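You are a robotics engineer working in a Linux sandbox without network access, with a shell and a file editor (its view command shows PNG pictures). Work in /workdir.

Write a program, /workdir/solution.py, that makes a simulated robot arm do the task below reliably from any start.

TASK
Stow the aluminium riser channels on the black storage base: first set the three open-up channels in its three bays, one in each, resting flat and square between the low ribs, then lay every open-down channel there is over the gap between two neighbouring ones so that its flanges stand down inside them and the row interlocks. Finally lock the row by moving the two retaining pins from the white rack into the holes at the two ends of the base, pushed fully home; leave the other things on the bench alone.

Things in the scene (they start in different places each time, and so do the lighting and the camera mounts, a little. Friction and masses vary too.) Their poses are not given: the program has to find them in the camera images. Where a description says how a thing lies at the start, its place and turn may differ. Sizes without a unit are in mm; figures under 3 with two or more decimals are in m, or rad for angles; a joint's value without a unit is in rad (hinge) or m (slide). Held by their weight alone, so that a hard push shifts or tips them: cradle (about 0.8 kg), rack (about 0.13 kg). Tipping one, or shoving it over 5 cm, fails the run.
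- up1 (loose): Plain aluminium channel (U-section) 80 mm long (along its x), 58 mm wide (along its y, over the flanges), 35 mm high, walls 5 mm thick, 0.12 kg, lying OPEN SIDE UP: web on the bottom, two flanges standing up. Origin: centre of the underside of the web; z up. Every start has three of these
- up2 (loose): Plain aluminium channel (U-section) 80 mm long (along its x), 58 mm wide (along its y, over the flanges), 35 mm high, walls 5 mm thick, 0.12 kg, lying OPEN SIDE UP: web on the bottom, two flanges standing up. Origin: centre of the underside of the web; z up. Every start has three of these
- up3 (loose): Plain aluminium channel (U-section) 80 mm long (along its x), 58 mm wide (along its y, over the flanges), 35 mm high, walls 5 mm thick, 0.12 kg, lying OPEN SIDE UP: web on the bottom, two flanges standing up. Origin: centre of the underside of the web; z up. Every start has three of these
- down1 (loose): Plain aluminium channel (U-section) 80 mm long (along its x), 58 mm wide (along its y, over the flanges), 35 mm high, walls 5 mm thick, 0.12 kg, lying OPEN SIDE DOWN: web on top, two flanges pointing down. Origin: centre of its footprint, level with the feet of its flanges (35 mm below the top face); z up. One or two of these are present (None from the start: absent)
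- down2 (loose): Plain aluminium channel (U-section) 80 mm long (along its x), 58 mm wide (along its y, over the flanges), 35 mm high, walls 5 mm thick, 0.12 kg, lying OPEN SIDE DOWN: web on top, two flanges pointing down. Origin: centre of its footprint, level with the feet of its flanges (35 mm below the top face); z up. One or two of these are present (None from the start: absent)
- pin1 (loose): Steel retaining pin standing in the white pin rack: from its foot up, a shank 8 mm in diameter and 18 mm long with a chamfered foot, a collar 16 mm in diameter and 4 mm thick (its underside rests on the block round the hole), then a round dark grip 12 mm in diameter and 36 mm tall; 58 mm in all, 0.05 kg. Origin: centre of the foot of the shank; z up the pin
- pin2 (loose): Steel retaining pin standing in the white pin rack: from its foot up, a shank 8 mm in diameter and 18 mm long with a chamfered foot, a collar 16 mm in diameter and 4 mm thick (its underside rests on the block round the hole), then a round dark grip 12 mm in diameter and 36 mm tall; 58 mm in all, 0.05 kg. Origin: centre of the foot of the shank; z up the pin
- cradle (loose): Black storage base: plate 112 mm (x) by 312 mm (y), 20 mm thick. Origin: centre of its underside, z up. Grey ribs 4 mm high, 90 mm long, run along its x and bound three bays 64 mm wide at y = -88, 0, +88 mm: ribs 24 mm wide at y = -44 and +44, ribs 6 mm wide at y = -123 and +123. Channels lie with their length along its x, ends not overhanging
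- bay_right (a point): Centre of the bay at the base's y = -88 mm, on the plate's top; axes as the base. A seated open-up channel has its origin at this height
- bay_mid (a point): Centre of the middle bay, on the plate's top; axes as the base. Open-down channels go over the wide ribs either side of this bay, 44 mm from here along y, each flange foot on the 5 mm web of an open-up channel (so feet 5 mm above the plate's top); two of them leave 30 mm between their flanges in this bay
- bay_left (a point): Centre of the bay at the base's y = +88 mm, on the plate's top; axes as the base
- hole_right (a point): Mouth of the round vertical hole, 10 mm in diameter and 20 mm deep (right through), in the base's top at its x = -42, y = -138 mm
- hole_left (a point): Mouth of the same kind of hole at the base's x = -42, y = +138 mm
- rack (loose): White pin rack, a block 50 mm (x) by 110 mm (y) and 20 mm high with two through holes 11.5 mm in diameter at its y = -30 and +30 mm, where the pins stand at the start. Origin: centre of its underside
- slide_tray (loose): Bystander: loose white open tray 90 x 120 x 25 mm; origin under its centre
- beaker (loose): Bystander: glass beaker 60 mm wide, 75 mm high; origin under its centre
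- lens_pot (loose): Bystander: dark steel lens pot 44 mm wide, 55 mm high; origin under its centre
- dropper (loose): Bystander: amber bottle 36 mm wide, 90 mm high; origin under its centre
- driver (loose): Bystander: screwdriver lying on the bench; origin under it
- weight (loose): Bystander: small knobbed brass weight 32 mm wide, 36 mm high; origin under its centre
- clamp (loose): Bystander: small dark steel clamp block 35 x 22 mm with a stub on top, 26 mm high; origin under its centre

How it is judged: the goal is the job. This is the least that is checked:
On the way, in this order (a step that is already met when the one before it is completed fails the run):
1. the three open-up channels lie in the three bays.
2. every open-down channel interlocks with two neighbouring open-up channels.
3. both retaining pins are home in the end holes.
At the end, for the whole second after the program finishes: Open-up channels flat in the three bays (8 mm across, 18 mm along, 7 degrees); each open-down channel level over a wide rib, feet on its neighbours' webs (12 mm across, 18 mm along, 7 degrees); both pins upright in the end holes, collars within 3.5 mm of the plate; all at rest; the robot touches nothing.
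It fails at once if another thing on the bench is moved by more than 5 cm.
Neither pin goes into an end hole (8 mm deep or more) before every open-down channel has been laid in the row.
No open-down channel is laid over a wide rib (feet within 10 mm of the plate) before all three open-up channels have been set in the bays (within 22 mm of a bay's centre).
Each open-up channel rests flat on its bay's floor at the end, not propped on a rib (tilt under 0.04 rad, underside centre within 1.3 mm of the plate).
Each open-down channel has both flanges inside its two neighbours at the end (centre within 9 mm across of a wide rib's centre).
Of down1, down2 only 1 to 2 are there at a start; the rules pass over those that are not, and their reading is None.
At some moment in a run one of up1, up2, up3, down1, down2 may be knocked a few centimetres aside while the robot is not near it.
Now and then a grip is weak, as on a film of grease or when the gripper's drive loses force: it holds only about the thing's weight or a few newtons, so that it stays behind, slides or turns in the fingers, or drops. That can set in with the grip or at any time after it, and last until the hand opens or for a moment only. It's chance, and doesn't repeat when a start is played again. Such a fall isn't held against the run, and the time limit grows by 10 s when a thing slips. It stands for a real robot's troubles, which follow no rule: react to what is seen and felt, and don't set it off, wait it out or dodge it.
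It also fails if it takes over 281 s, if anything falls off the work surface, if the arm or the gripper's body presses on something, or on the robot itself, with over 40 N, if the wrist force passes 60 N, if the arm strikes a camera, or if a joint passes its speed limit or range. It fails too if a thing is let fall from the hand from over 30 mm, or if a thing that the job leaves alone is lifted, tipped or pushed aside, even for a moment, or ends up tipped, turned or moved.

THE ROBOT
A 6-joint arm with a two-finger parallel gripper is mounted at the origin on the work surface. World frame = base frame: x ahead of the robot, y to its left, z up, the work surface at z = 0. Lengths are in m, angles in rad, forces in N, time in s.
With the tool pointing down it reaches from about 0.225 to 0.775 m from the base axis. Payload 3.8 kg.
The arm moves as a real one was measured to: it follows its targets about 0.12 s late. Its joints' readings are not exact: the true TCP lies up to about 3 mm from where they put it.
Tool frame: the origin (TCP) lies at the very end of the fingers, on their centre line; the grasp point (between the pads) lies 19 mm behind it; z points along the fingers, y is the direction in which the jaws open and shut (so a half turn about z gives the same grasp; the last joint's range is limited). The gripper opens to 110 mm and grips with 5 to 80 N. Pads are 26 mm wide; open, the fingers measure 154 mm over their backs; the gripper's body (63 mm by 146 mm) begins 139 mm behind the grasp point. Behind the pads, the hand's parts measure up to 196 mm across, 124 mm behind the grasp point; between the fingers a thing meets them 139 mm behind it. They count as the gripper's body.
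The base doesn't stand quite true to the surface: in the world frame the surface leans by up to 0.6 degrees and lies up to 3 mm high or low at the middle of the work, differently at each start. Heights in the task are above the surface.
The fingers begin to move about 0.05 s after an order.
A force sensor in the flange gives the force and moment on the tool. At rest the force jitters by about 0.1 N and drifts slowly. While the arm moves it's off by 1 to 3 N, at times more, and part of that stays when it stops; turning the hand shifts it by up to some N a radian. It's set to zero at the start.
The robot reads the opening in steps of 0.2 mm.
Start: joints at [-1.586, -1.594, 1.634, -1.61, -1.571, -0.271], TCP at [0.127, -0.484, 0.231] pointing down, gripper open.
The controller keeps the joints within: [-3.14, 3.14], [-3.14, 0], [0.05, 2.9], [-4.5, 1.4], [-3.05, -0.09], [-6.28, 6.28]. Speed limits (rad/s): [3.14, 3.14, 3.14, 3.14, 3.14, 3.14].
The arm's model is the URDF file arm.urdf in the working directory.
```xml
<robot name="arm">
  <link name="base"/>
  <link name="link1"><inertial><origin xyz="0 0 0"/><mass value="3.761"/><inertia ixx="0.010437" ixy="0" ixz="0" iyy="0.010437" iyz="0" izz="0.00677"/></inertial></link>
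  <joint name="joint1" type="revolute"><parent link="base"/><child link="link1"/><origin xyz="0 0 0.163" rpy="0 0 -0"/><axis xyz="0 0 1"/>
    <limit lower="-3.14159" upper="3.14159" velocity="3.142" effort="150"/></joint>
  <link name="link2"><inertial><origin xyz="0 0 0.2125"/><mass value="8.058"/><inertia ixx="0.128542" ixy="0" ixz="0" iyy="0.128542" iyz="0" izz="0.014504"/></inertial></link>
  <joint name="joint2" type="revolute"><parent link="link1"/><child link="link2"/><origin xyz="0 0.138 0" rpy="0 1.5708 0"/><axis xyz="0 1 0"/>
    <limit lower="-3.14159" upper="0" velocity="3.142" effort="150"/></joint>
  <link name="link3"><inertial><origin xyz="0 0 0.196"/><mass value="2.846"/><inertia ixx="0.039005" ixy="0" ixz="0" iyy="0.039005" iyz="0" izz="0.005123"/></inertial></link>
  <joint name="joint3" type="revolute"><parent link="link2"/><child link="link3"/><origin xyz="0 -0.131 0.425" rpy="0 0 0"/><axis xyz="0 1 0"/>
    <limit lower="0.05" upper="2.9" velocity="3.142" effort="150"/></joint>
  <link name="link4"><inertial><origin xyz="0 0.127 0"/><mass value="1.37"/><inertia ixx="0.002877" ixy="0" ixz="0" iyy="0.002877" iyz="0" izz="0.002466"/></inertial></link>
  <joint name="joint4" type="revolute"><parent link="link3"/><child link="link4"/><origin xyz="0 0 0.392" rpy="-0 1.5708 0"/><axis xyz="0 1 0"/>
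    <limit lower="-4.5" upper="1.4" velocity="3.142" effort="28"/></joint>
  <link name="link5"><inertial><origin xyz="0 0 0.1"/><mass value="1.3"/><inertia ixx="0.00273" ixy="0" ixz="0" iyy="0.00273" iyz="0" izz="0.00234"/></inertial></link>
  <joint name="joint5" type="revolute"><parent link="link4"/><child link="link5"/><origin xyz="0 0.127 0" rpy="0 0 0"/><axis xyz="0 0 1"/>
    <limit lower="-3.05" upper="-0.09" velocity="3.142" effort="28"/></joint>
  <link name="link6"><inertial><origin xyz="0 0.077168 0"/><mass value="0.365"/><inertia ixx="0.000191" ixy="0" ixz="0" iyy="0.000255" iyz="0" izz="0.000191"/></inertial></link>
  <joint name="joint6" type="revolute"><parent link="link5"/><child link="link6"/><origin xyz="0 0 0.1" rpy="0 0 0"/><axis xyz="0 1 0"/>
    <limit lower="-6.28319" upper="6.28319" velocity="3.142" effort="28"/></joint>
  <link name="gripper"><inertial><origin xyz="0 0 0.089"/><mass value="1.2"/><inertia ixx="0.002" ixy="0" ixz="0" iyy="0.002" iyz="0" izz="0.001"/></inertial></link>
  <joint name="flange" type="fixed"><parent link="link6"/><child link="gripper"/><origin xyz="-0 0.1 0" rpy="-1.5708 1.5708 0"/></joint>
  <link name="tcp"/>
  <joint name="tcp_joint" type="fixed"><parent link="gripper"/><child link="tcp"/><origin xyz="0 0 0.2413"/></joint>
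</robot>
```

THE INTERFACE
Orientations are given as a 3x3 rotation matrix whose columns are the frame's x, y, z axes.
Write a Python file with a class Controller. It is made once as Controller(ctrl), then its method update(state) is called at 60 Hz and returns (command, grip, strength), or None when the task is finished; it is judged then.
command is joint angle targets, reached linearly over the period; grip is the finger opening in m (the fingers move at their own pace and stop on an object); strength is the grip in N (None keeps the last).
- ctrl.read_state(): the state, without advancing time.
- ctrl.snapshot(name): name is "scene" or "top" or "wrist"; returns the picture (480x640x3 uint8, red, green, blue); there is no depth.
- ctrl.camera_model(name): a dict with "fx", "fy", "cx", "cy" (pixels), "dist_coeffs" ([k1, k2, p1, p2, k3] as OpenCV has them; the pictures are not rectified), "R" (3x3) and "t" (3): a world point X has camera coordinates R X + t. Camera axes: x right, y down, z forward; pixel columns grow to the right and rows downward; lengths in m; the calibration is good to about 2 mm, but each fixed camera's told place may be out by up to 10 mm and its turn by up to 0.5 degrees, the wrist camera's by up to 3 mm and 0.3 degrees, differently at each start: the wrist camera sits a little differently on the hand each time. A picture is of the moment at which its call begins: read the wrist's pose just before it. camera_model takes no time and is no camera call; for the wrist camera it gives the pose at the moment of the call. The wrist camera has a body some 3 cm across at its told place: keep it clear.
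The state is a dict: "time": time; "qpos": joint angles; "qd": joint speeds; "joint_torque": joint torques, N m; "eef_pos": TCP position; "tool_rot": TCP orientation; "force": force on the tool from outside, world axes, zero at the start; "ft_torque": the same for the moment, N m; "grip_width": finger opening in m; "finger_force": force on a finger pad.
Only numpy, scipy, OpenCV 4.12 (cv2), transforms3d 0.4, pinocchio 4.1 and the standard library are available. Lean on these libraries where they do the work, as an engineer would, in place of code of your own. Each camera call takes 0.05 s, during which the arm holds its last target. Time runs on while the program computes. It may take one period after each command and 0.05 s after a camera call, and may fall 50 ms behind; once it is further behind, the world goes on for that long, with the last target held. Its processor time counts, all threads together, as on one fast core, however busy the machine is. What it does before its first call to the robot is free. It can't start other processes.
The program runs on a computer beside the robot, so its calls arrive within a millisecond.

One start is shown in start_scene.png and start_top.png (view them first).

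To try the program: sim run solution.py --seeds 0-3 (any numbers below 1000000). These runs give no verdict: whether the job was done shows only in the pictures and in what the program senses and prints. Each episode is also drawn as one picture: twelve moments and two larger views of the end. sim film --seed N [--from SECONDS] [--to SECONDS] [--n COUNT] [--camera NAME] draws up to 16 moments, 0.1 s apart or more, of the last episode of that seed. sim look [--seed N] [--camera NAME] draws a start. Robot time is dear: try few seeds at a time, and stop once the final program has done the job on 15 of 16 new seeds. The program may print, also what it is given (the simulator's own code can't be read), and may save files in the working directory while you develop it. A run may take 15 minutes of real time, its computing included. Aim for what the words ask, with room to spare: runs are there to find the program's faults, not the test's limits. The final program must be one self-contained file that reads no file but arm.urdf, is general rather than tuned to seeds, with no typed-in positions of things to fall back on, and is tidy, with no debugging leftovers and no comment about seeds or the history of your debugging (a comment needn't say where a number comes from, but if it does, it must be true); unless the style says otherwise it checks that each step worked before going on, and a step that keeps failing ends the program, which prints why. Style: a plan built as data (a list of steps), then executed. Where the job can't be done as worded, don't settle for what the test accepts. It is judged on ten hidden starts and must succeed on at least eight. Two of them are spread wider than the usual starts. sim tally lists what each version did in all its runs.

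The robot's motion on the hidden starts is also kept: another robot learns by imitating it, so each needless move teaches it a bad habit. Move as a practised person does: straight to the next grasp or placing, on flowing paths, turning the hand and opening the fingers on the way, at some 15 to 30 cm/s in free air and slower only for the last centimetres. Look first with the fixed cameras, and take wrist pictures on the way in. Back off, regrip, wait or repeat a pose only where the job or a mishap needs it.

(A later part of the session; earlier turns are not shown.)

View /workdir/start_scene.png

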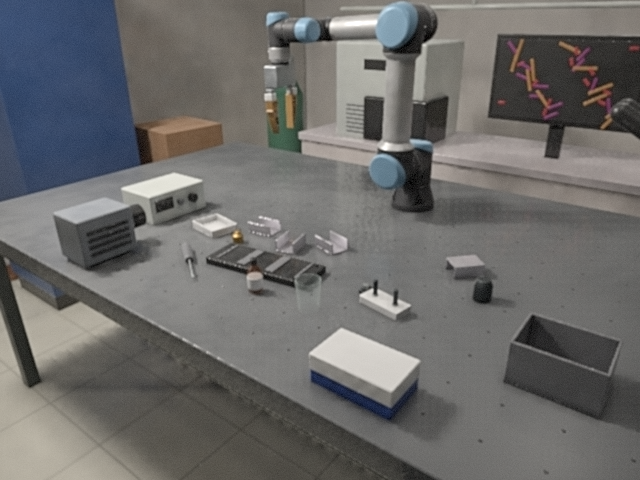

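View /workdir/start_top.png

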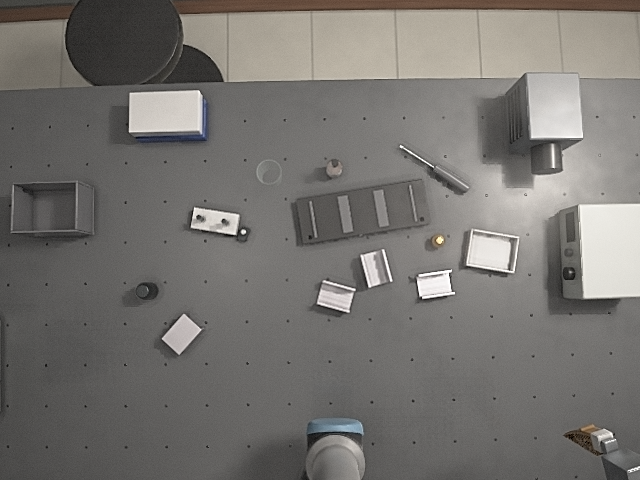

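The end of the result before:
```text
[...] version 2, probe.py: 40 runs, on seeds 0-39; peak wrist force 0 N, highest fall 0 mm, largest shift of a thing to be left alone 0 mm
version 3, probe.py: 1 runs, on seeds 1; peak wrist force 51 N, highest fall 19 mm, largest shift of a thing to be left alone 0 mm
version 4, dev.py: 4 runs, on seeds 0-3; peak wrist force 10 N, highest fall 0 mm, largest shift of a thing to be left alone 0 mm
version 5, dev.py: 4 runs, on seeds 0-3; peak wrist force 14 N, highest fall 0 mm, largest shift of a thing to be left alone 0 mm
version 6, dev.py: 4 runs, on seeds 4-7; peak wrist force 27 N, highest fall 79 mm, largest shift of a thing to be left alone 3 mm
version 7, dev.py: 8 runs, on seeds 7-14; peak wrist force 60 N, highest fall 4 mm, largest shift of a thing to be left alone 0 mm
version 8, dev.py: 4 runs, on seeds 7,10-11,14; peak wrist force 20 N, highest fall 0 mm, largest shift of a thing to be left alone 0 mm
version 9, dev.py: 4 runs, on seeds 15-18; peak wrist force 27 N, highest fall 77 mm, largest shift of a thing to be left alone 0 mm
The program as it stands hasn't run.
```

```bash
cd /workdir && sed -n 322,390p solution.py
```

```bash
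cd /workdir && sed -n 700,1060p solution.py
```

```bash
cd /workdir && sed -n 1060,1360p solution.py
```

```text
        order = np.argsort(-best[rows, columns])[:count]
        return [(best[j, i], pose(((i - steps) * cell, (j - steps) * cell, 0))
                 @ guesses[scores[:, j, i].argmax()]) for j, i in zip(rows[order], columns[order])]

    def find(self, shape, T, behind=()):
        """Fit a small round thing that is within some millimetres of the pose."""
        guess = self.search(shape, [T], 0.007, 0.0005, 1)[0][1]
        return self.fit(shape, guess, SHIFTED, (2, 2), behind, enough=0.7)

    def match(self, shape, families, reach, slack):
        """The best fit that searches from several lists of guesses lead to."""
        found = sorted((f for guesses in families for f in self.search(shape, guesses, reach, 0.002)),
                       key=lambda f: -f[0])
        return best_of(self.fit(shape, T, slack, enough=0.8) for _, T in found[:2 * len(families) + 2])

    def in_sight(self, shape, T, behind):
        """The shape's edge points that this picture shows.

        `behind` lists (shape, pose) of things that may hide them. Returns their places, pixels,
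        normals in the picture and tangents, which are lit, and the share of lit points shown.
        """
        eye = self.eye
        points, tangents, lit = shape.outline(apply(inv(T), eye))
        points, ahead = apply(T, [points, points + MM * tangents])
        pixels = self.project(points)
        along = self.project(ahead) - pixels
        length = norm(along, axis=1)
        use = (self.sample(pixels, self.clear) > 0.5) & (length > 0.25 * length.max())
        for other, place in behind:
            use &= ~other.hides(apply(inv(place), eye), apply(inv(place), points), 1.5 * MM)
        normals = (along[use] / length[use, None])[:, ::-1] * (1, -1)
        return points[use], pixels[use], normals, tangents[use], lit[use], use[lit].mean()

    def fit(self, shape, T, slack, reaches=(4, 3, 2, 2), behind=(), enough=0.3):
        """Move the pose T until the shape's edges lie on the picture's, within `reaches` pixels.

        Returns the pose and its quality: the share of the lit edges in sight that were found,
        less if under `enough` of them are in sight.
        """
        stiffness = np.diag(np.maximum(slack, 1e-6) ** -2.0)
        moved = np.zeros(6)
        for reach in reaches:
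            points, pixels, normals, _, lit, shown = self.in_sight(shape, T, behind)
            if lit.sum() < 8:
                return T, 0.0
            offsets, weights = self.nearest_edges(pixels, normals, lit, reach)
            pull = np.stack([((self.project(points + 1e-4 * axis) - pixels) * normals).sum(1) / 1e-4
                             for axis in np.eye(3)], 1)
            J = np.hstack([pull @ T[:3, :3], np.cross(points - T[:3, 3], pull) @ T[:3, :3]])
            step = np.zeros(6)
            for scale in reach / np.arange(1, 5):
                w = weights / (1 + ((offsets - J @ step) / scale) ** 2) ** 2
                step = np.linalg.solve(J.T @ (w[:, None] * J) + stiffness,
                                       J.T @ (w * offsets) - stiffness @ moved)
            moved += step
            change = pose(step[:3])
            change[:3, :3] = Rotation.from_rotvec(step[3:]).as_matrix()
            T = T @ change
        found = weights * np.exp(-0.5 * ((offsets - J @ step) / 0.6) ** 2)
        return T, found[lit].mean() * min(1, shown / enough)

    def support(self, shape, T, behind):
        """Share found of a channel's either end or of its sides, whichever is least; 1 if unseen."""
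        _, pixels, normals, tangents, lit, _ = self.in_sight(shape, T, behind)
        groups = [lit & g for g in (tangents[:, 1] > 0.5, tangents[:, 1] < -0.5, abs(tangents[:, 0]) > 0.5)]
        return min((self.nearest_edges(pixels[g], normals[g], lit[g], 2)[1].mean()
                    for g, least in zip(groups, (5, 5, 12)) if g.sum() >= least), default=1.0)

    def discount(self, shape, T):
```

```text
        self.goal = self.goal + change
        return self.clock + duration

    def halt(self, ramp=0.12):
        """Brake smoothly, wherever the hand is."""
        run_out = (self.left() - self.left(PERIOD)) / PERIOD * ramp
        self.goal = self.goal - self.left() + run_out / 2
        self.strokes = [Stroke(self.clock - ramp, 2 * ramp, ramp, run_out)]

    def stop(self):
        """Stay where the hand really is."""
        self.strokes, self.goal = [], self.coordinates(self.tool)

    def joints_for(self, coordinates):
        position = coordinates[:3].copy()
        position[:2] *= max(1, MIN_RADIUS / norm(position[:2]))
        target, q = pose(position, *coordinates[3:]) @ DOWNWARD, self.q
        for _ in range(3):
            error = pinocchio.log6(inv(self.tool_at(q)) @ target).vector
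            J = pinocchio.computeFrameJacobian(self.model, self.data, q, self.tcp)
            q = q + np.linalg.solve(J.T @ J + 1e-5 * np.eye(6), J.T @ error)
        return np.clip(q, self.model.lowerPositionLimit + 0.03, self.model.upperPositionLimit - 0.03)

    def command(self):
        self.clock += PERIOD
        self.strokes = [s for s in self.strokes if self.clock < s.start + s.duration]
        step = self.joints_for(self.goal - self.left()) - self.q
        self.q = self.q + step / max(1, np.abs(step).max() / (2.5 * PERIOD * JOINT_RATE))
        return self.q, self.opening, self.strength

    def tool_at(self, q):
        pinocchio.framesForwardKinematics(self.model, self.data, q)
        return np.array(self.data.oMf[self.tcp].homogeneous)

    def snapshot(self):
        state = self.state = self.ctrl.read_state()
        model = self.ctrl.camera_model("wrist")
        view = View(self.ctrl.snapshot("wrist"), model)
        view.tool = self.tool_at(state["qpos"] - PICTURE_AGE * np.asarray(state["qd"]))
        view.T = view.T @ self.tool @ self.mount_error @ inv(view.tool)
        return view

    def calibrate(self):
        """Find how the wrist camera really sits, from where it sees the orange fingers."""
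        view = self.snapshot()
        view.grey = 2 * (view.rgb[..., 0].astype(np.float32) - view.rgb[..., 2])
        seen, quality = view.fit(FINGERS, view.tool, (0.002,) * 3 + (0.003,) * 3, (8, 5, 3, 2, 2))
        if quality < 0.4:
            raise GiveUp("the wrist camera does not show the fingers")
        self.mount_error = inv(view.tool) @ seen

    def picture(self):
        """A wrist picture in passing. The path's clock runs on by the time that the call takes."""
        self.clock += 1.5 * PERIOD
        yield
        view = self.snapshot()
        self.clock += 1.5 * PERIOD
        pad = self.state["grip_width"] / 2
        for side in (-1, 1):
            view.blank(apply(view.tool, [(x, side * y, -depth) for x in (-PAD, PAD)
                                         for depth, thick in zip(FINGER_DEPTHS, FINGER_THICKNESS)
                                         for y in (pad, pad + thick)]))
            view.blank(box(view.tool, (-0.015, side * pad, -0.115), (0.03, side * 0.1, -0.16)))
        return view

    def from_top(self):
        """A picture of the top camera, less what the arm hides."""
        view = View(self.ctrl.snapshot("top"), self.ctrl.camera_model("top"))
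        pinocchio.forwardKinematics(self.model, self.data, np.asarray(self.state["qpos"]))
        joints = [pose(self.data.oMi[k].translation) for k in range(3, 7)]
        for link in zip(joints, joints[1:]):
            view.blank(np.vstack([box(end, (-0.07,) * 3, (0.07,) * 3) for end in link]))
        view.blank(np.vstack([box(self.tool, (-0.03, -0.06, 0), (0.03, 0.06, 0)),
                              box(self.tool, (-0.115, -0.11, -0.15), (0.05, 0.11, -0.3))]))
        return view


# ---------------------------------------------------------------- the job

@dataclass
class Grasp:
    hold: np.ndarray        # the thing's pose in the tool frame
    opening: float          # of the fingers, on the way in and out
    strength: float
    width: float            # of the thing between the pads


def finger_room(tool, opening, points):
    """The least gap between the points and the fingers at this pose."""
    x, y, z = apply(inv(tool), points).T
    back = opening / 2 + np.interp(-z, FINGER_DEPTHS, FINGER_THICKNESS)
    return np.max([np.abs(x) - PAD, np.abs(y) - back, z], 0).min()


class Job:
    """The steps of the plan as generators, which yield once for every control period."""

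    def __init__(self, arm):
        self.arm = arm
        self.bench = None
        self.load = self.grasp = None       # what the fingers hold, and how
        self.unsure = False                 # the load may have moved in the fingers

    def run(self):
        try:
            self.arm.calibrate()
            self.bench = Bench(self.arm.from_top())
            plan = make_plan(self.bench, self.arm.goal[:2])
            while step := self.next_step(plan):
                yield from self.execute(step)
            print("The row is stowed and locked.")
        except GiveUp as reason:
            print(f"Stopped: {reason}.")
            self.rise(HIGH)
        while self.arm.strokes:
            yield

    def next_step(self, plan):
        """The first step that is not done, or no longer; what is in its way is set aside first."""
        bench = self.bench
        undone = [step for step in plan if step.thing.slot is None]
        if self.load is not None:
            step = next(step for step in undone if step.thing is self.load)
            return Step(self.load, "clear", None) if self.hindered(step) else step
        if undone and undone[0].thing.shape is OPEN_UP:
            places = (undone[0].thing.pose, bench.base.pose @ undone[0].slot)
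            for cover in bench.channels:
                if (cover.shape is OPEN_DOWN and bench.on_base(cover)
                        and any(apart(cover.pose, T) < 0.09 for T in places)):
                    return Step(cover, "clear", None)
        return undone[0] if undone else None

    def hindered(self, step):
        """Whether a channel that has come out of its place keeps the load from going in."""
        bench = self.bench
        if step.thing.shape is PIN:
            return False
        for other in bench.channels:
            if other is not step.thing and other.slot is None and bench.on_base(other):
                across = abs((inv(bench.base.pose @ step.slot) @ other.pose)[1, 3])
                if across < (0.1 if other.lost or step.thing.shape is OPEN_DOWN else 0.08):
                    return True
        return False

    def execute(self, step):
        """One try at a step. It is done when its thing has a slot."""
        arm, thing = self.arm, step.thing
        thing.tries += 1
        if thing.tries > TRIES:
            raise GiveUp(f"{thing.name} is not in the {step.place} after {TRIES} tries")
        try:
            if thing.lost:
                yield from self.look_for(thing)
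                self.claim(step, thing.pose)
                return
            if self.load is None:
                yield from self.fetch(thing)
            if step.slot is None:
                yield from self.set_aside(thing)
                return
            yield from (self.insert(step) if thing.shape is PIN else self.lay(step))
            yield from self.let_go()
            yield from self.confirm(step)
        except Mishap as mishap:
            self.report(thing, mishap)
            arm.halt()
            for _ in range(10):
                yield
            arm.usual_force, self.unsure = np.array(arm.state["force"]), True

    def claim(self, step, T):
        """Count the step as done if its thing, seen at T, is in its place."""
        bench, thing = self.bench, step.thing
        if step.slot is None:
            return False
        if thing.shape is PIN:
            home = bench.holes[step.place]
            good = tilt_of(T) < 0.1 and norm(T[:3, 3] - home[:3, 3]) < 0.004
        else:
            good = sits(T, bench.base.pose @ step.slot, 0.003)
        if good:
            thing.pose, thing.slot, thing.lost, thing.fallen = T, step.slot, False, False
        return good

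    def report(self, thing, what):
        print(f"{self.arm.state['time']:.1f} s, {thing.name}: {what}.")

    # ------------------------------------------------------------ moving

    def grip_is_weak(self):
        return self.arm.state["finger_force"] < 0.6 * self.grasp.strength

    def tick(self, bump=BUMP):
        """One period, minding the load and the force on the hand."""
        yield
        state = self.arm.state
        if self.load is not None:
            self.unsure |= self.grip_is_weak()
            if state["grip_width"] < self.grasp.width - 0.008:
                self.load.pose = self.arm.tool @ self.grasp.hold
                self.load.lost, self.load = True, None
                raise Mishap("it slipped out of the fingers")
        if norm(state["force"] - self.arm.usual_force) > bump:
            self.arm.stop()
            raise Mishap("the hand met something")

    def until(self, time, bump=BUMP):
        while self.arm.clock < time:
            yield from self.tick(bump)

    def rise(self, z):
        return self.arm.glide(max(z, self.arm.goal[2]), HEIGHT, 0.22, 0.3)

    def cross(self, tool, z, opening=None):
        """Rise to z and, once nearly there, set off for above the pose; returns the arrival time."""
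        arm = self.arm
        self.rise(z)
        while arm.left()[2] > 0.04:
            yield from self.tick(2 * BUMP)
        target = arm.coordinates(tool)
        target[2] = z
        arrival = arm.glide(target, True, CRUISE, 0.4)
        if opening is not None:
            yield from self.until(arm.clock + 0.2)
            arm.opening = opening
        return arrival

    def approach(self, aim, look, z, opening=None):
        """Travel at height z and come down to the pose aim().

        Two pictures on the way go to look(view, close), and the path follows what aim() then says.
        The hand is still moving on return, so that the next stroke blends in.
        """
        arm = self.arm
        arrival = yield from self.cross(aim(), z, opening)
        yield from self.until(arrival - 0.36)
        down = arm.glide(aim()[2, 3], HEIGHT, 0.15, 0.3)
        yield from self.until(arrival - 0.25)
        look((yield from arm.picture()), False)
        target = arm.coordinates(aim())
        arm.glide(target, ACROSS, 0.2, 0.2)
        if norm(arm.left()[:2]) > 0.025 or norm(arm.left()[3:]) > 0.25:     # far off: stay up a moment
            arm.glide(max(z - 0.01, target[2]), HEIGHT, 0.15, 0.3)
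            while norm(arm.left()[:2]) > 0.015 or norm(arm.left()[3:]) > 0.15:
                yield from self.tick()
            down = arm.glide(target[2], HEIGHT, 0.15, 0.3)
        yield from self.until(max(down - 0.28, arm.clock + 0.15))
        look((yield from arm.picture()), True)
        arm.glide(arm.coordinates(aim()), True, 0.1, 0.14)
        while norm(arm.left()[:2]) > 0.003 or norm(arm.left()[3:]) > 0.04:
            yield from self.tick()

    def feel_down(self, z, floor, force):
        """Go down to z, then creep on until the force is met, or to the floor."""
        arm = self.arm
        if z < arm.goal[2]:
            yield from self.until(arm.glide(z, HEIGHT, 0.04 if self.unsure else 0.07, 0.2) - 0.11)
        free = arm.usual_force[2]
        while arm.goal[2] - arm.left()[2] > floor:
            if arm.state["force"][2] - free > force:
                arm.stop()
                return
            arm.goal[2] -= CREEP * PERIOD
            yield from self.tick(2 * BUMP)

    # ------------------------------------------------------------ fetching

    def fetch(self, thing):
        arm, is_pin = self.arm, thing.shape is PIN
        choose = self.pin_grasp if is_pin else self.channel_grasp
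        thing.fallen |= thing.slot is not None
        thing.slot, self.grasp, self.unsure = None, choose(thing), False

        def look(view, close):
            (self.see_pin if is_pin else self.see_channel)(view, thing, close)
            self.grasp = choose(thing)
            arm.opening = self.grasp.opening

        def aim(short=0.05 if thing.fallen else 0.037):
            return thing.pose @ inv(self.grasp.hold) @ pose((0, 0, -short))

        z = max(self.bench.floor(thing.pose) + HIGH, aim()[2, 3] + 0.04)
        try:
            yield from self.approach(aim, look, z, self.grasp.opening)
            target = arm.coordinates(aim(0))
            if is_pin and tilt_of(thing.pose) > 1:
                yield from self.reach_lying_pin(target)
            else:
                yield from self.until(arm.glide(target, True, 0.04 if thing.fallen else 0.1, 0.22))
        except Mishap:
            thing.lost = True
            raise
        if self.check_row_from_top():
            raise Mishap("it must wait until the row is put right")
        if not is_pin and not thing.fallen:
            self.bench.vacated.append(thing.pose)
        yield from self.take(thing)

    def reach_lying_pin(self, target):
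        """Touch what the pin lies on with the fingertips: that tells how it will sit in them."""
        arm = self.arm
        yield from self.until(arm.glide(target + 0.006 * HEIGHT, True, 0.06, 0.22))
        yield from self.feel_down(target[2] + 0.006, target[2] - 0.012, TOUCH)
        yield from self.until(arm.glide(arm.goal[2] + TIP_CLEARANCE, HEIGHT, 0.02, 0.1) + 0.1, 2 * BUMP)

    def take(self, thing):
        """Close on the thing and start to lift. If the grip feels weak, put it back and grip anew."""
        arm, grasp, z = self.arm, self.grasp, self.arm.goal[2]
        for last in (False, False, True):
            arm.opening, arm.strength = 0.0, grasp.strength
            yield from self.until(arm.clock + 0.25, 2 * BUMP)
            if abs(arm.state["grip_width"] - grasp.width + 0.002) > 0.005:
                arm.opening, thing.lost = grasp.opening, True
                yield from self.until(arm.clock + 0.2, 2 * BUMP)
                raise Mishap("the fingers did not close on it")
            self.load = thing
            if not self.grip_is_weak():
                self.rise(self.bench.floor(thing.pose) + LOW + z - thing.pose[2, 3])
                while arm.left()[2] > 0.05 and not self.grip_is_weak():
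                    yield from self.tick(2 * BUMP)
            if last or not self.grip_is_weak():
                return
            self.report(thing, "the grip feels weak")
            arm.halt()
            yield from self.feel_down(z + 0.004, z, TOUCH)
            self.load, arm.opening = None, grasp.opening
            yield from self.until(arm.clock + 0.2)
            yield from self.until(arm.glide(z, HEIGHT, 0.05, 0.15))
            self.unsure = False

    def channel_grasp(self, thing):
        """Across both flanges: central and deep, unless a neighbour is in the way."""
        obstacles = self.bench.obstacles(thing)
        side = min(DOWNWARD, HALF_TURN @ DOWNWARD, key=lambda T: self.arm.turn_cost(thing.pose @ T))

        def cost(option):
            along, tips, opening = option
            room = finger_room(thing.pose @ pose((along, 0, tips)) @ side, opening, obstacles)
            return 10 * max(0.005 - room, 0) + 0.5 * abs(along) + tips - opening

        along, tips, opening = min(itertools.product(
            (0, -0.01, 0.01, -0.02, 0.02), (0.011, 0.017, 0.023), (0.07, 0.064)), key=cost)
        return Grasp(inv(pose((along, 0, tips)) @ side), opening, 22, 0.058)

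    def pin_grasp(self, thing):
        """By its grip, with the hand turned as for the hole; a lying pin, from aslant."""
        if tilt_of(thing.pose) > 1:
            axis = thing.pose[:3, 2]
            corner = apply(thing.pose, (0, 0, 0.032)) + (0, 0, TIP_CLEARANCE - 0.0075)
            tool = pose(corner, np.arctan2(axis[1], axis[0]), np.pi / 4) @ DOWNWARD @ pose((-PAD, 0, 0))
            return Grasp(inv(tool) @ thing.pose, 0.028, 25, 0.012)
        yaw = yaw_of(self.bench.base.pose)
        turn = min((pose(thing.pose[:3, 3], yaw + side * np.pi / 2) for side in (-1, 1)),
                   key=lambda T: self.arm.turn_cost(T @ DOWNWARD))
        return Grasp(inv(turn @ pose((0.003, 0, 0.03)) @ DOWNWARD) @ thing.pose, 0.032, 18, 0.012)

    def see_channel(self, view, thing, close):
        """Measure a channel; if it stood on the bench, allow for its having been knocked aside."""
        shape, slack = self.bench.looks(thing)
        T, quality = view.fit(shape, thing.pose, slack, (8, 4, 2, 2), self.bench.row(thing))
        if not thing.fallen and (quality < 0.6 or not close):
```

```text
        if not thing.fallen and (quality < 0.6 or not close):
            others = [other for other in self.bench.things if other is not thing]
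            found = view.search(thing.shape, turned(thing.pose, range(0, 180, 6)), 0.075, 0.002, 3)
            T, quality = best_of(view.fit(thing.shape, guess, slack) for _, guess in found
                                 if not any(covers(other, guess[:3, 3], 0) for other in others))
        if quality > (0.65 if thing.fallen else 0.55):
            self.bench.seen_close(thing, T)
        elif close:
            raise Mishap("it is not where it was")

    def see_pin(self, view, thing, close):
        bench, rack = self.bench, self.bench.rack
        if thing.fallen:
            T, quality = view.fit(PIN, thing.pose, LYING if tilt_of(thing.pose) > 1 else SHIFTED, (6, 4, 2, 2))
        else:
            hole = min(RACK_HOLES, key=lambda T: apart(rack.pose @ T, thing.pose))
            guesses = turned(bench.on_floor(rack.pose), (-3, 0, 3))
            T, quality = view.fit(RACK, view.search(RACK, guesses, 0.025, 0.002, 1)[0][1], SCALED)
            if quality > 0.5:
                bench.seen_close(rack, view.at_height(T, bench.floor(T)))
                thing.pose = rack.pose @ hole
            T, quality = view.find(PIN_IN_RACK, thing.pose)
        if close:
            if quality < 0.4:
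                raise Mishap("it is not where it was")
            thing.pose, thing.close_seen = T, True

    # ------------------------------------------------------------ finding what has gone astray

    def discount_others(self, view, thing):
        for other in self.bench.fixtures + self.bench.channels:
            if other is not thing and not other.lost:
                T, quality = view.fit(other.shape, other.pose, RESTING, (6, 4, 2), self.bench.row(other))
                if quality > 0.5:
                    view.discount(other.shape, T)

    def spot_channel(self, view, thing, centre):
        """The pose of a channel that lies near the centre, level or tilted, or None."""
        bench = self.bench
        if thing.shape is OPEN_DOWN:
            gaps = [bench.base.pose @ gap for gap in GAPS.values()
                    if not any(other.slot is gap for other in bench.channels)]
            T, quality = best_of(view.fit(INTERLOCKED, gap @ pose((slid, 0, 0)), SEATED, (6, 3, 2), enough=0.7)
                                 for gap in gaps for slid in np.arange(-0.048, 0.05, 0.006))
            if quality > 0.7:
                return T
        self.discount_others(view, thing)
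        flat = bench.on_floor(pose(centre[:3, 3]))
        tilts = [(0, 0)] + [tilt for a in (-0.6, -0.3, 0.3, 0.6) for tilt in ((a, 0), (0, a))]
        for heights, tilts, least in (((0, 0.022), tilts[:1], 0.8), ((0.01, 0.035, 0.055), tilts, 0.68)):
            families = [turned(flat @ pose((0, 0, z), 0, *tilt), range(0, 180, 6))
                        for z in heights for tilt in tilts]
            T, quality = view.match(thing.shape, families, 0.11, FREE)
            if quality > least and T[2, 3] > bench.floor(T) - 0.008:
                other_way = OPEN_UP if thing.shape is OPEN_DOWN else OPEN_DOWN
                if view.fit(other_way, T, FREE, (8, 4, 2, 2), enough=0.8)[1] > quality + 0.1:
                    raise GiveUp(f"{thing.name} has fallen wrong side up")
                return T
        return None

    def spot_pin(self, view, thing, centre):
        """The pose of a pin that stands in a hole or lies near the centre, or None."""
        bench = self.bench
        holes = ([(PIN_IN_RACK, bench.rack.pose @ hole) for hole in RACK_HOLES]
                 + [(PIN_IN_BASE, home) for home in bench.holes.values()])
        for shape, place in holes:
            if not any(pin is not thing and apart(pin.pose, place) < 0.01 for pin in bench.pins):
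                T, quality = view.find(shape, place)
                if quality > 0.55:
                    return T
        self.discount_others(view, thing)
        families = [turned(bench.on_floor(pose(centre[:3, 3]), z) @ PIN_LYING, range(0, 360, 8))
                    for z in (0, 0.022)]
        T, quality = view.match(PIN, families, 0.11, LYING)
        return T if quality > 0.6 else None

    def look_for(self, thing):
        """Find a thing with the wrist camera: from where the hand is, then from above and around."""
        arm, bench, last = self.arm, self.bench, thing.pose
        spot = self.spot_pin if thing.shape is PIN else self.spot_channel
        offsets = [(0, 0), (-0.12, 0), (0, 0.15), (0.1, 0), (0, -0.15)]
        for offset in [None] * int(apart(arm.tool, last) < 0.1) + offsets:
            if offset is None:
                centre = last
                yield from self.until(self.rise(bench.floor(last) + HIGH) - 0.2, 2 * BUMP)
                arm.opening = 0.07
                yield from self.until(arm.clock + 0.25, 2 * BUMP)
            else:
                centre = pose((*offset, 0)) @ last
                above = pose(centre[:3, 3], arm.goal[3]) @ pose((0.04, 0, 0)) @ DOWNWARD
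                above[:2, 3] *= min(1, 0.72 / norm(above[:2, 3]))
                yield from self.until((yield from self.cross(above, 0.13, 0.11)))
            view = yield from arm.picture()
            well_seen = self.see_base(view)
            T = spot(view, thing, centre)
            if T is not None:
                in_rack = thing.shape is PIN and tilt_of(T) < 0.1 and covers(bench.rack, T[:3, 3], 0)
                thing.pose, thing.fallen, thing.lost, thing.close_seen = T, not in_rack, False, True
                view.unclaimed[:] = 1
                if well_seen:
                    self.check_row(view, bench.base.pose, True)
                return
        raise GiveUp(f"{thing.name} cannot be found")

    # ------------------------------------------------------------ watching the row

    def check_row(self, view, base, closely=False):
        """See that the stowed channels still sit, as far as the picture shows them.

        `base` is the base's pose for this picture; `closely` says that it was measured in it.
        Returns whether one has come out of its place.
        """
        bench, shift, any_out = self.bench, base @ inv(self.bench.base.pose), False
        for thing in reversed(bench.channels):      # the upper ones first: they hide the others
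            if thing.slot is None or any(other.lost and other.shape is OPEN_DOWN
                                         and apart(other.pose, thing.pose) < 0.07 for other in bench.channels):
                continue
            shape, wanted = bench.looks(thing)[0], base @ thing.slot
            behind = [(other, shift @ T) for other, T in bench.row(thing)] + self.in_hand()
            pixel = norm(view.eye - wanted[:3, 3]) / view.K[0, 0]
            T, quality = view.fit(shape, wanted, SEATED if closely else SHIFTED,
                                  (round(0.007 / pixel), 3, 2), behind, enough=0.8)
            shown = view.in_sight(shape, wanted, behind)[-1] > 0.15
            askew = closely and shape is OPEN_UP and quality > 0.75 and not sits(T, wanted, 0.004)
            if askew or (shown and view.support(shape, T, behind) < 0.35):
                self.report(thing, "it has come out of its place")
                thing.slot, thing.fallen, thing.lost, any_out = None, True, True, True
                if closely and shape is OPEN_UP:
                    T, quality = view.match(shape, [turned(wanted, range(-42, 43, 6))], 0.05, FREE)
                    if quality > 0.8 and apart(T, wanted) < 0.06:
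                        thing.pose, thing.lost = T, False
        return any_out

    def check_row_from_top(self):
        bench = self.bench
        return (any(thing.slot is not None for thing in bench.channels)
                and self.check_row(self.arm.from_top(), bench.to_top @ bench.base.pose))

    # ------------------------------------------------------------ stowing

    def in_hand(self):
        return [(self.load.shape, self.arm.tool @ self.grasp.hold)] if self.load else []

    def see_base(self, view):
        """Measure the base; returns whether it was seen well."""
        bench, base = self.bench, self.bench.base
        behind = bench.row() + self.in_hand()
        T, quality = view.fit(BASE, base.pose, RESTING, (5, 3, 2, 2), behind)
        if (quality < 0.4 or not base.close_seen) and apart(view.tool, base.pose) < 0.2:
            guess = view.search(BASE, turned(base.pose, (-3, -1.5, 0, 1.5, 3)), 0.035, 0.002, 1)[0][1]
            T, quality = best_of([(T, quality), view.fit(BASE, guess, RESTING, behind=behind)])
        if quality > (0.3 if base.close_seen and apart(T, base.pose) < 0.004 else 0.45):
            bench.seen_close(base, T)
            for place, slot in HOLES.items():       # the nearer the hand, the truer the measure
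                if place not in bench.holes or apart(T @ slot, view.tool) < 0.08:
                    bench.holes[place] = T @ slot
        return quality > 0.5

    def see_load(self, view):
        """Notice if the channel has slid or turned between the fingers."""
        shape, expected = self.load.shape, view.tool @ self.grasp.hold

        def moved(T):
            change = inv(expected) @ T
            return abs(change[0, 3]) > 0.004 or abs(change[2, 3]) > 0.005 or tilt_of(change) > 0.06

        T, quality = view.fit(shape, expected, IN_FINGERS)
        if quality < 0.58 or moved(T):
            guesses = [view.tool @ pose((0, 0, slid)) @ self.grasp.hold @ pose(pitch=pitch)
                       for slid in (0, 0.008, 0.016) for pitch in (-0.4, -0.2, 0, 0.2, 0.4)]
            fits = [view.fit(shape, guess, IN_FINGERS, (8, 4, 2)) for guess in guesses]
            T, quality = best_of([(T, quality + 0.05)] + fits)
            if quality > 0.55 and moved(T):
                self.grasp.hold, self.unsure = inv(view.tool) @ T, True

    def carrying_height(self, tool, least=0.0):
        """For the hand, on its way to this pose, with the underside of the load no lower than `least`."""
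        height = self.bench.travel_height(self.arm.goal, tool[:2, 3]) + 0.02 * self.unsure
        return max(height, least) + self.grasp.hold[2, 3]

    def lay(self, step):
        """Carry a channel to its place and set it down."""
        arm, base, grasp = self.arm, self.bench.base, self.grasp
        slot = min(step.slot, step.slot @ HALF_TURN,
                   key=lambda T: arm.turn_cost(base.pose @ T @ inv(grasp.hold)))
        hover = 0.014 if step.thing.shape is OPEN_UP else 0.038

        def look(view, close):
            self.see_load(view)
            well_seen = self.see_base(view)
            if close and not base.close_seen:
                raise Mishap("the base cannot be made out")
            self.check_row(view, base.pose, well_seen)
            if self.hindered(step):
                raise Mishap("it must wait until the row is put right")

        def aim():
            return base.pose @ pose((0, 0, hover)) @ slot @ inv(grasp.hold)

        least = (base.pose @ slot)[2, 3] + hover + 0.03
        yield from self.approach(aim, look, self.carrying_height(aim(), least))
        seat = aim()[2, 3] - hover
        yield from self.feel_down(seat + 0.006, seat - 0.006, TOUCH)
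        if arm.goal[2] > seat + 0.009:
            raise Mishap(f"it does not go down into the {step.place}")

    def set_aside(self, thing):
        """Put a channel back on the bench."""
        arm, grasp, place = self.arm, self.grasp, self.bench.free_place(thing)
        tool = min((T @ inv(grasp.hold) for T in (place, place @ HALF_TURN)), key=arm.turn_cost)
        yield from self.until((yield from self.cross(tool, self.carrying_height(tool, HIGH))) - 0.3)
        yield from self.until(arm.glide(tool[2, 3] + 0.035, HEIGHT, 0.15, 0.3) - 0.25)
        yield from self.feel_down(tool[2, 3] + 0.008, tool[2, 3] - 0.006, TOUCH)
        yield from self.let_go()
        thing.fallen = False

    def insert(self, step):
        """Carry a pin to its hole and push it home."""
        arm, grasp, home = self.arm, self.grasp, self.bench.holes[step.place]
        aslant = tilt_of(grasp.hold @ DOWNWARD) > 0.3
        # An upright hand opens along the base's x; a slanting one leans away from the base.
        hand = min((pose(yaw=turn - yaw_of(inv(grasp.hold))) @ inv(grasp.hold)
                    for turn in ((0,) if aslant else (-np.pi / 2, np.pi / 2))),
                   key=lambda T: arm.turn_cost(home @ T))

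        def look(view, close):
            if not aslant:
                mouth, quality = view.find(HOLE, home @ pose((0, 0, SHANK)), self.bench.row() + self.in_hand())
                if quality > 0.45:
                    home[:2, 3] = mouth[:2, 3]

        def aim(above=SHANK + 0.01):
            return pose((0, 0, above)) @ home @ hand

        yield from self.approach(aim, look, self.carrying_height(aim()))
        seat = arm.coordinates(aim(0))
        # A pin that slides in the fingers is pushed home by their tips on its collar.
        yield from self.feel_down(seat[2] + SHANK + 0.005, seat[2] - 0.01, PRESS)
        if arm.goal[2] > seat[2] + 0.005 and not (yield from self.peck(seat)):
            raise Mishap(f"it does not go into the {step.place}")

    def peck(self, seat):
        """Feel for the hole round about; returns whether the pin is in it."""
        arm, stopped = self.arm, self.arm.goal[2]
        self.report(self.load, "it stopped short of home")
        for x, y in PECKS:
            yield from self.until(arm.glide(arm.goal[2] + 0.002, HEIGHT, 0.03, 0.1) + 0.05, 2 * BUMP)
            before, free = arm.goal.copy(), np.array(arm.state["force"])
            shifted = np.r_[apply(pose(seat[:3], seat[3]), (x, y, 0)), seat[3:]]
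            end, caught = arm.glide(shifted, ACROSS, 0.02, 0.1) + 0.1, False
            while arm.clock < end and not caught:
                yield from self.tick(2 * BUMP)
                caught = norm((arm.state["force"] - free)[:2]) > PRESS / 2
            if caught:      # the shank is in the hole already
                arm.stop()
                yield from self.until(arm.glide(before, ACROSS, 0.02, 0.1) + 0.1, 2 * BUMP)
            arm.usual_force = free
            yield from self.feel_down(arm.goal[2], stopped - SHANK - 0.008, PRESS * (2 if caught else 1))
            if caught or arm.goal[2] < stopped - 0.012:
                return True
        return False

    def let_go(self):
        arm, thing = self.arm, self.load
        thing.pose, thing.fallen, self.load = arm.tool @ self.grasp.hold, True, None
        arm.opening = self.grasp.width + (0.014 if thing.shape is PIN else 0.01)
        self.check_row_from_top()
        yield from self.until(arm.clock + 0.13, 2 * BUMP)

    def confirm(self, step):
        """Check, on the way up, that the thing lies as it should."""
        arm, bench, thing = self.arm, self.bench, step.thing
        self.rise(max(bench.base.pose[2, 3] + HIGH, arm.goal[2] + 0.06))
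        while arm.left()[2] > 0.03:
            yield from self.tick(2 * BUMP)
        view = yield from arm.picture()
        if thing.shape is PIN:
            T, quality = view.find(PIN_IN_BASE, bench.holes[step.place])
        else:
            well_seen = self.see_base(view)
            self.check_row(view, bench.base.pose, well_seen)
            T, quality = view.fit(bench.looks(thing)[0], bench.base.pose @ step.slot, SEATED, (6, 3, 2, 2))
        if quality < 0.4 or not self.claim(step, T):
            thing.lost = True
            raise Mishap(f"it does not sit properly in the {step.place}")


class Controller:
    def __init__(self, ctrl):
        self.arm = Arm(ctrl)
        self.job = Job(self.arm).run()

    def update(self, state):
        self.arm.sense(state)
        try:
            next(self.job)
        except StopIteration:
            return None
        return self.arm.command()
```

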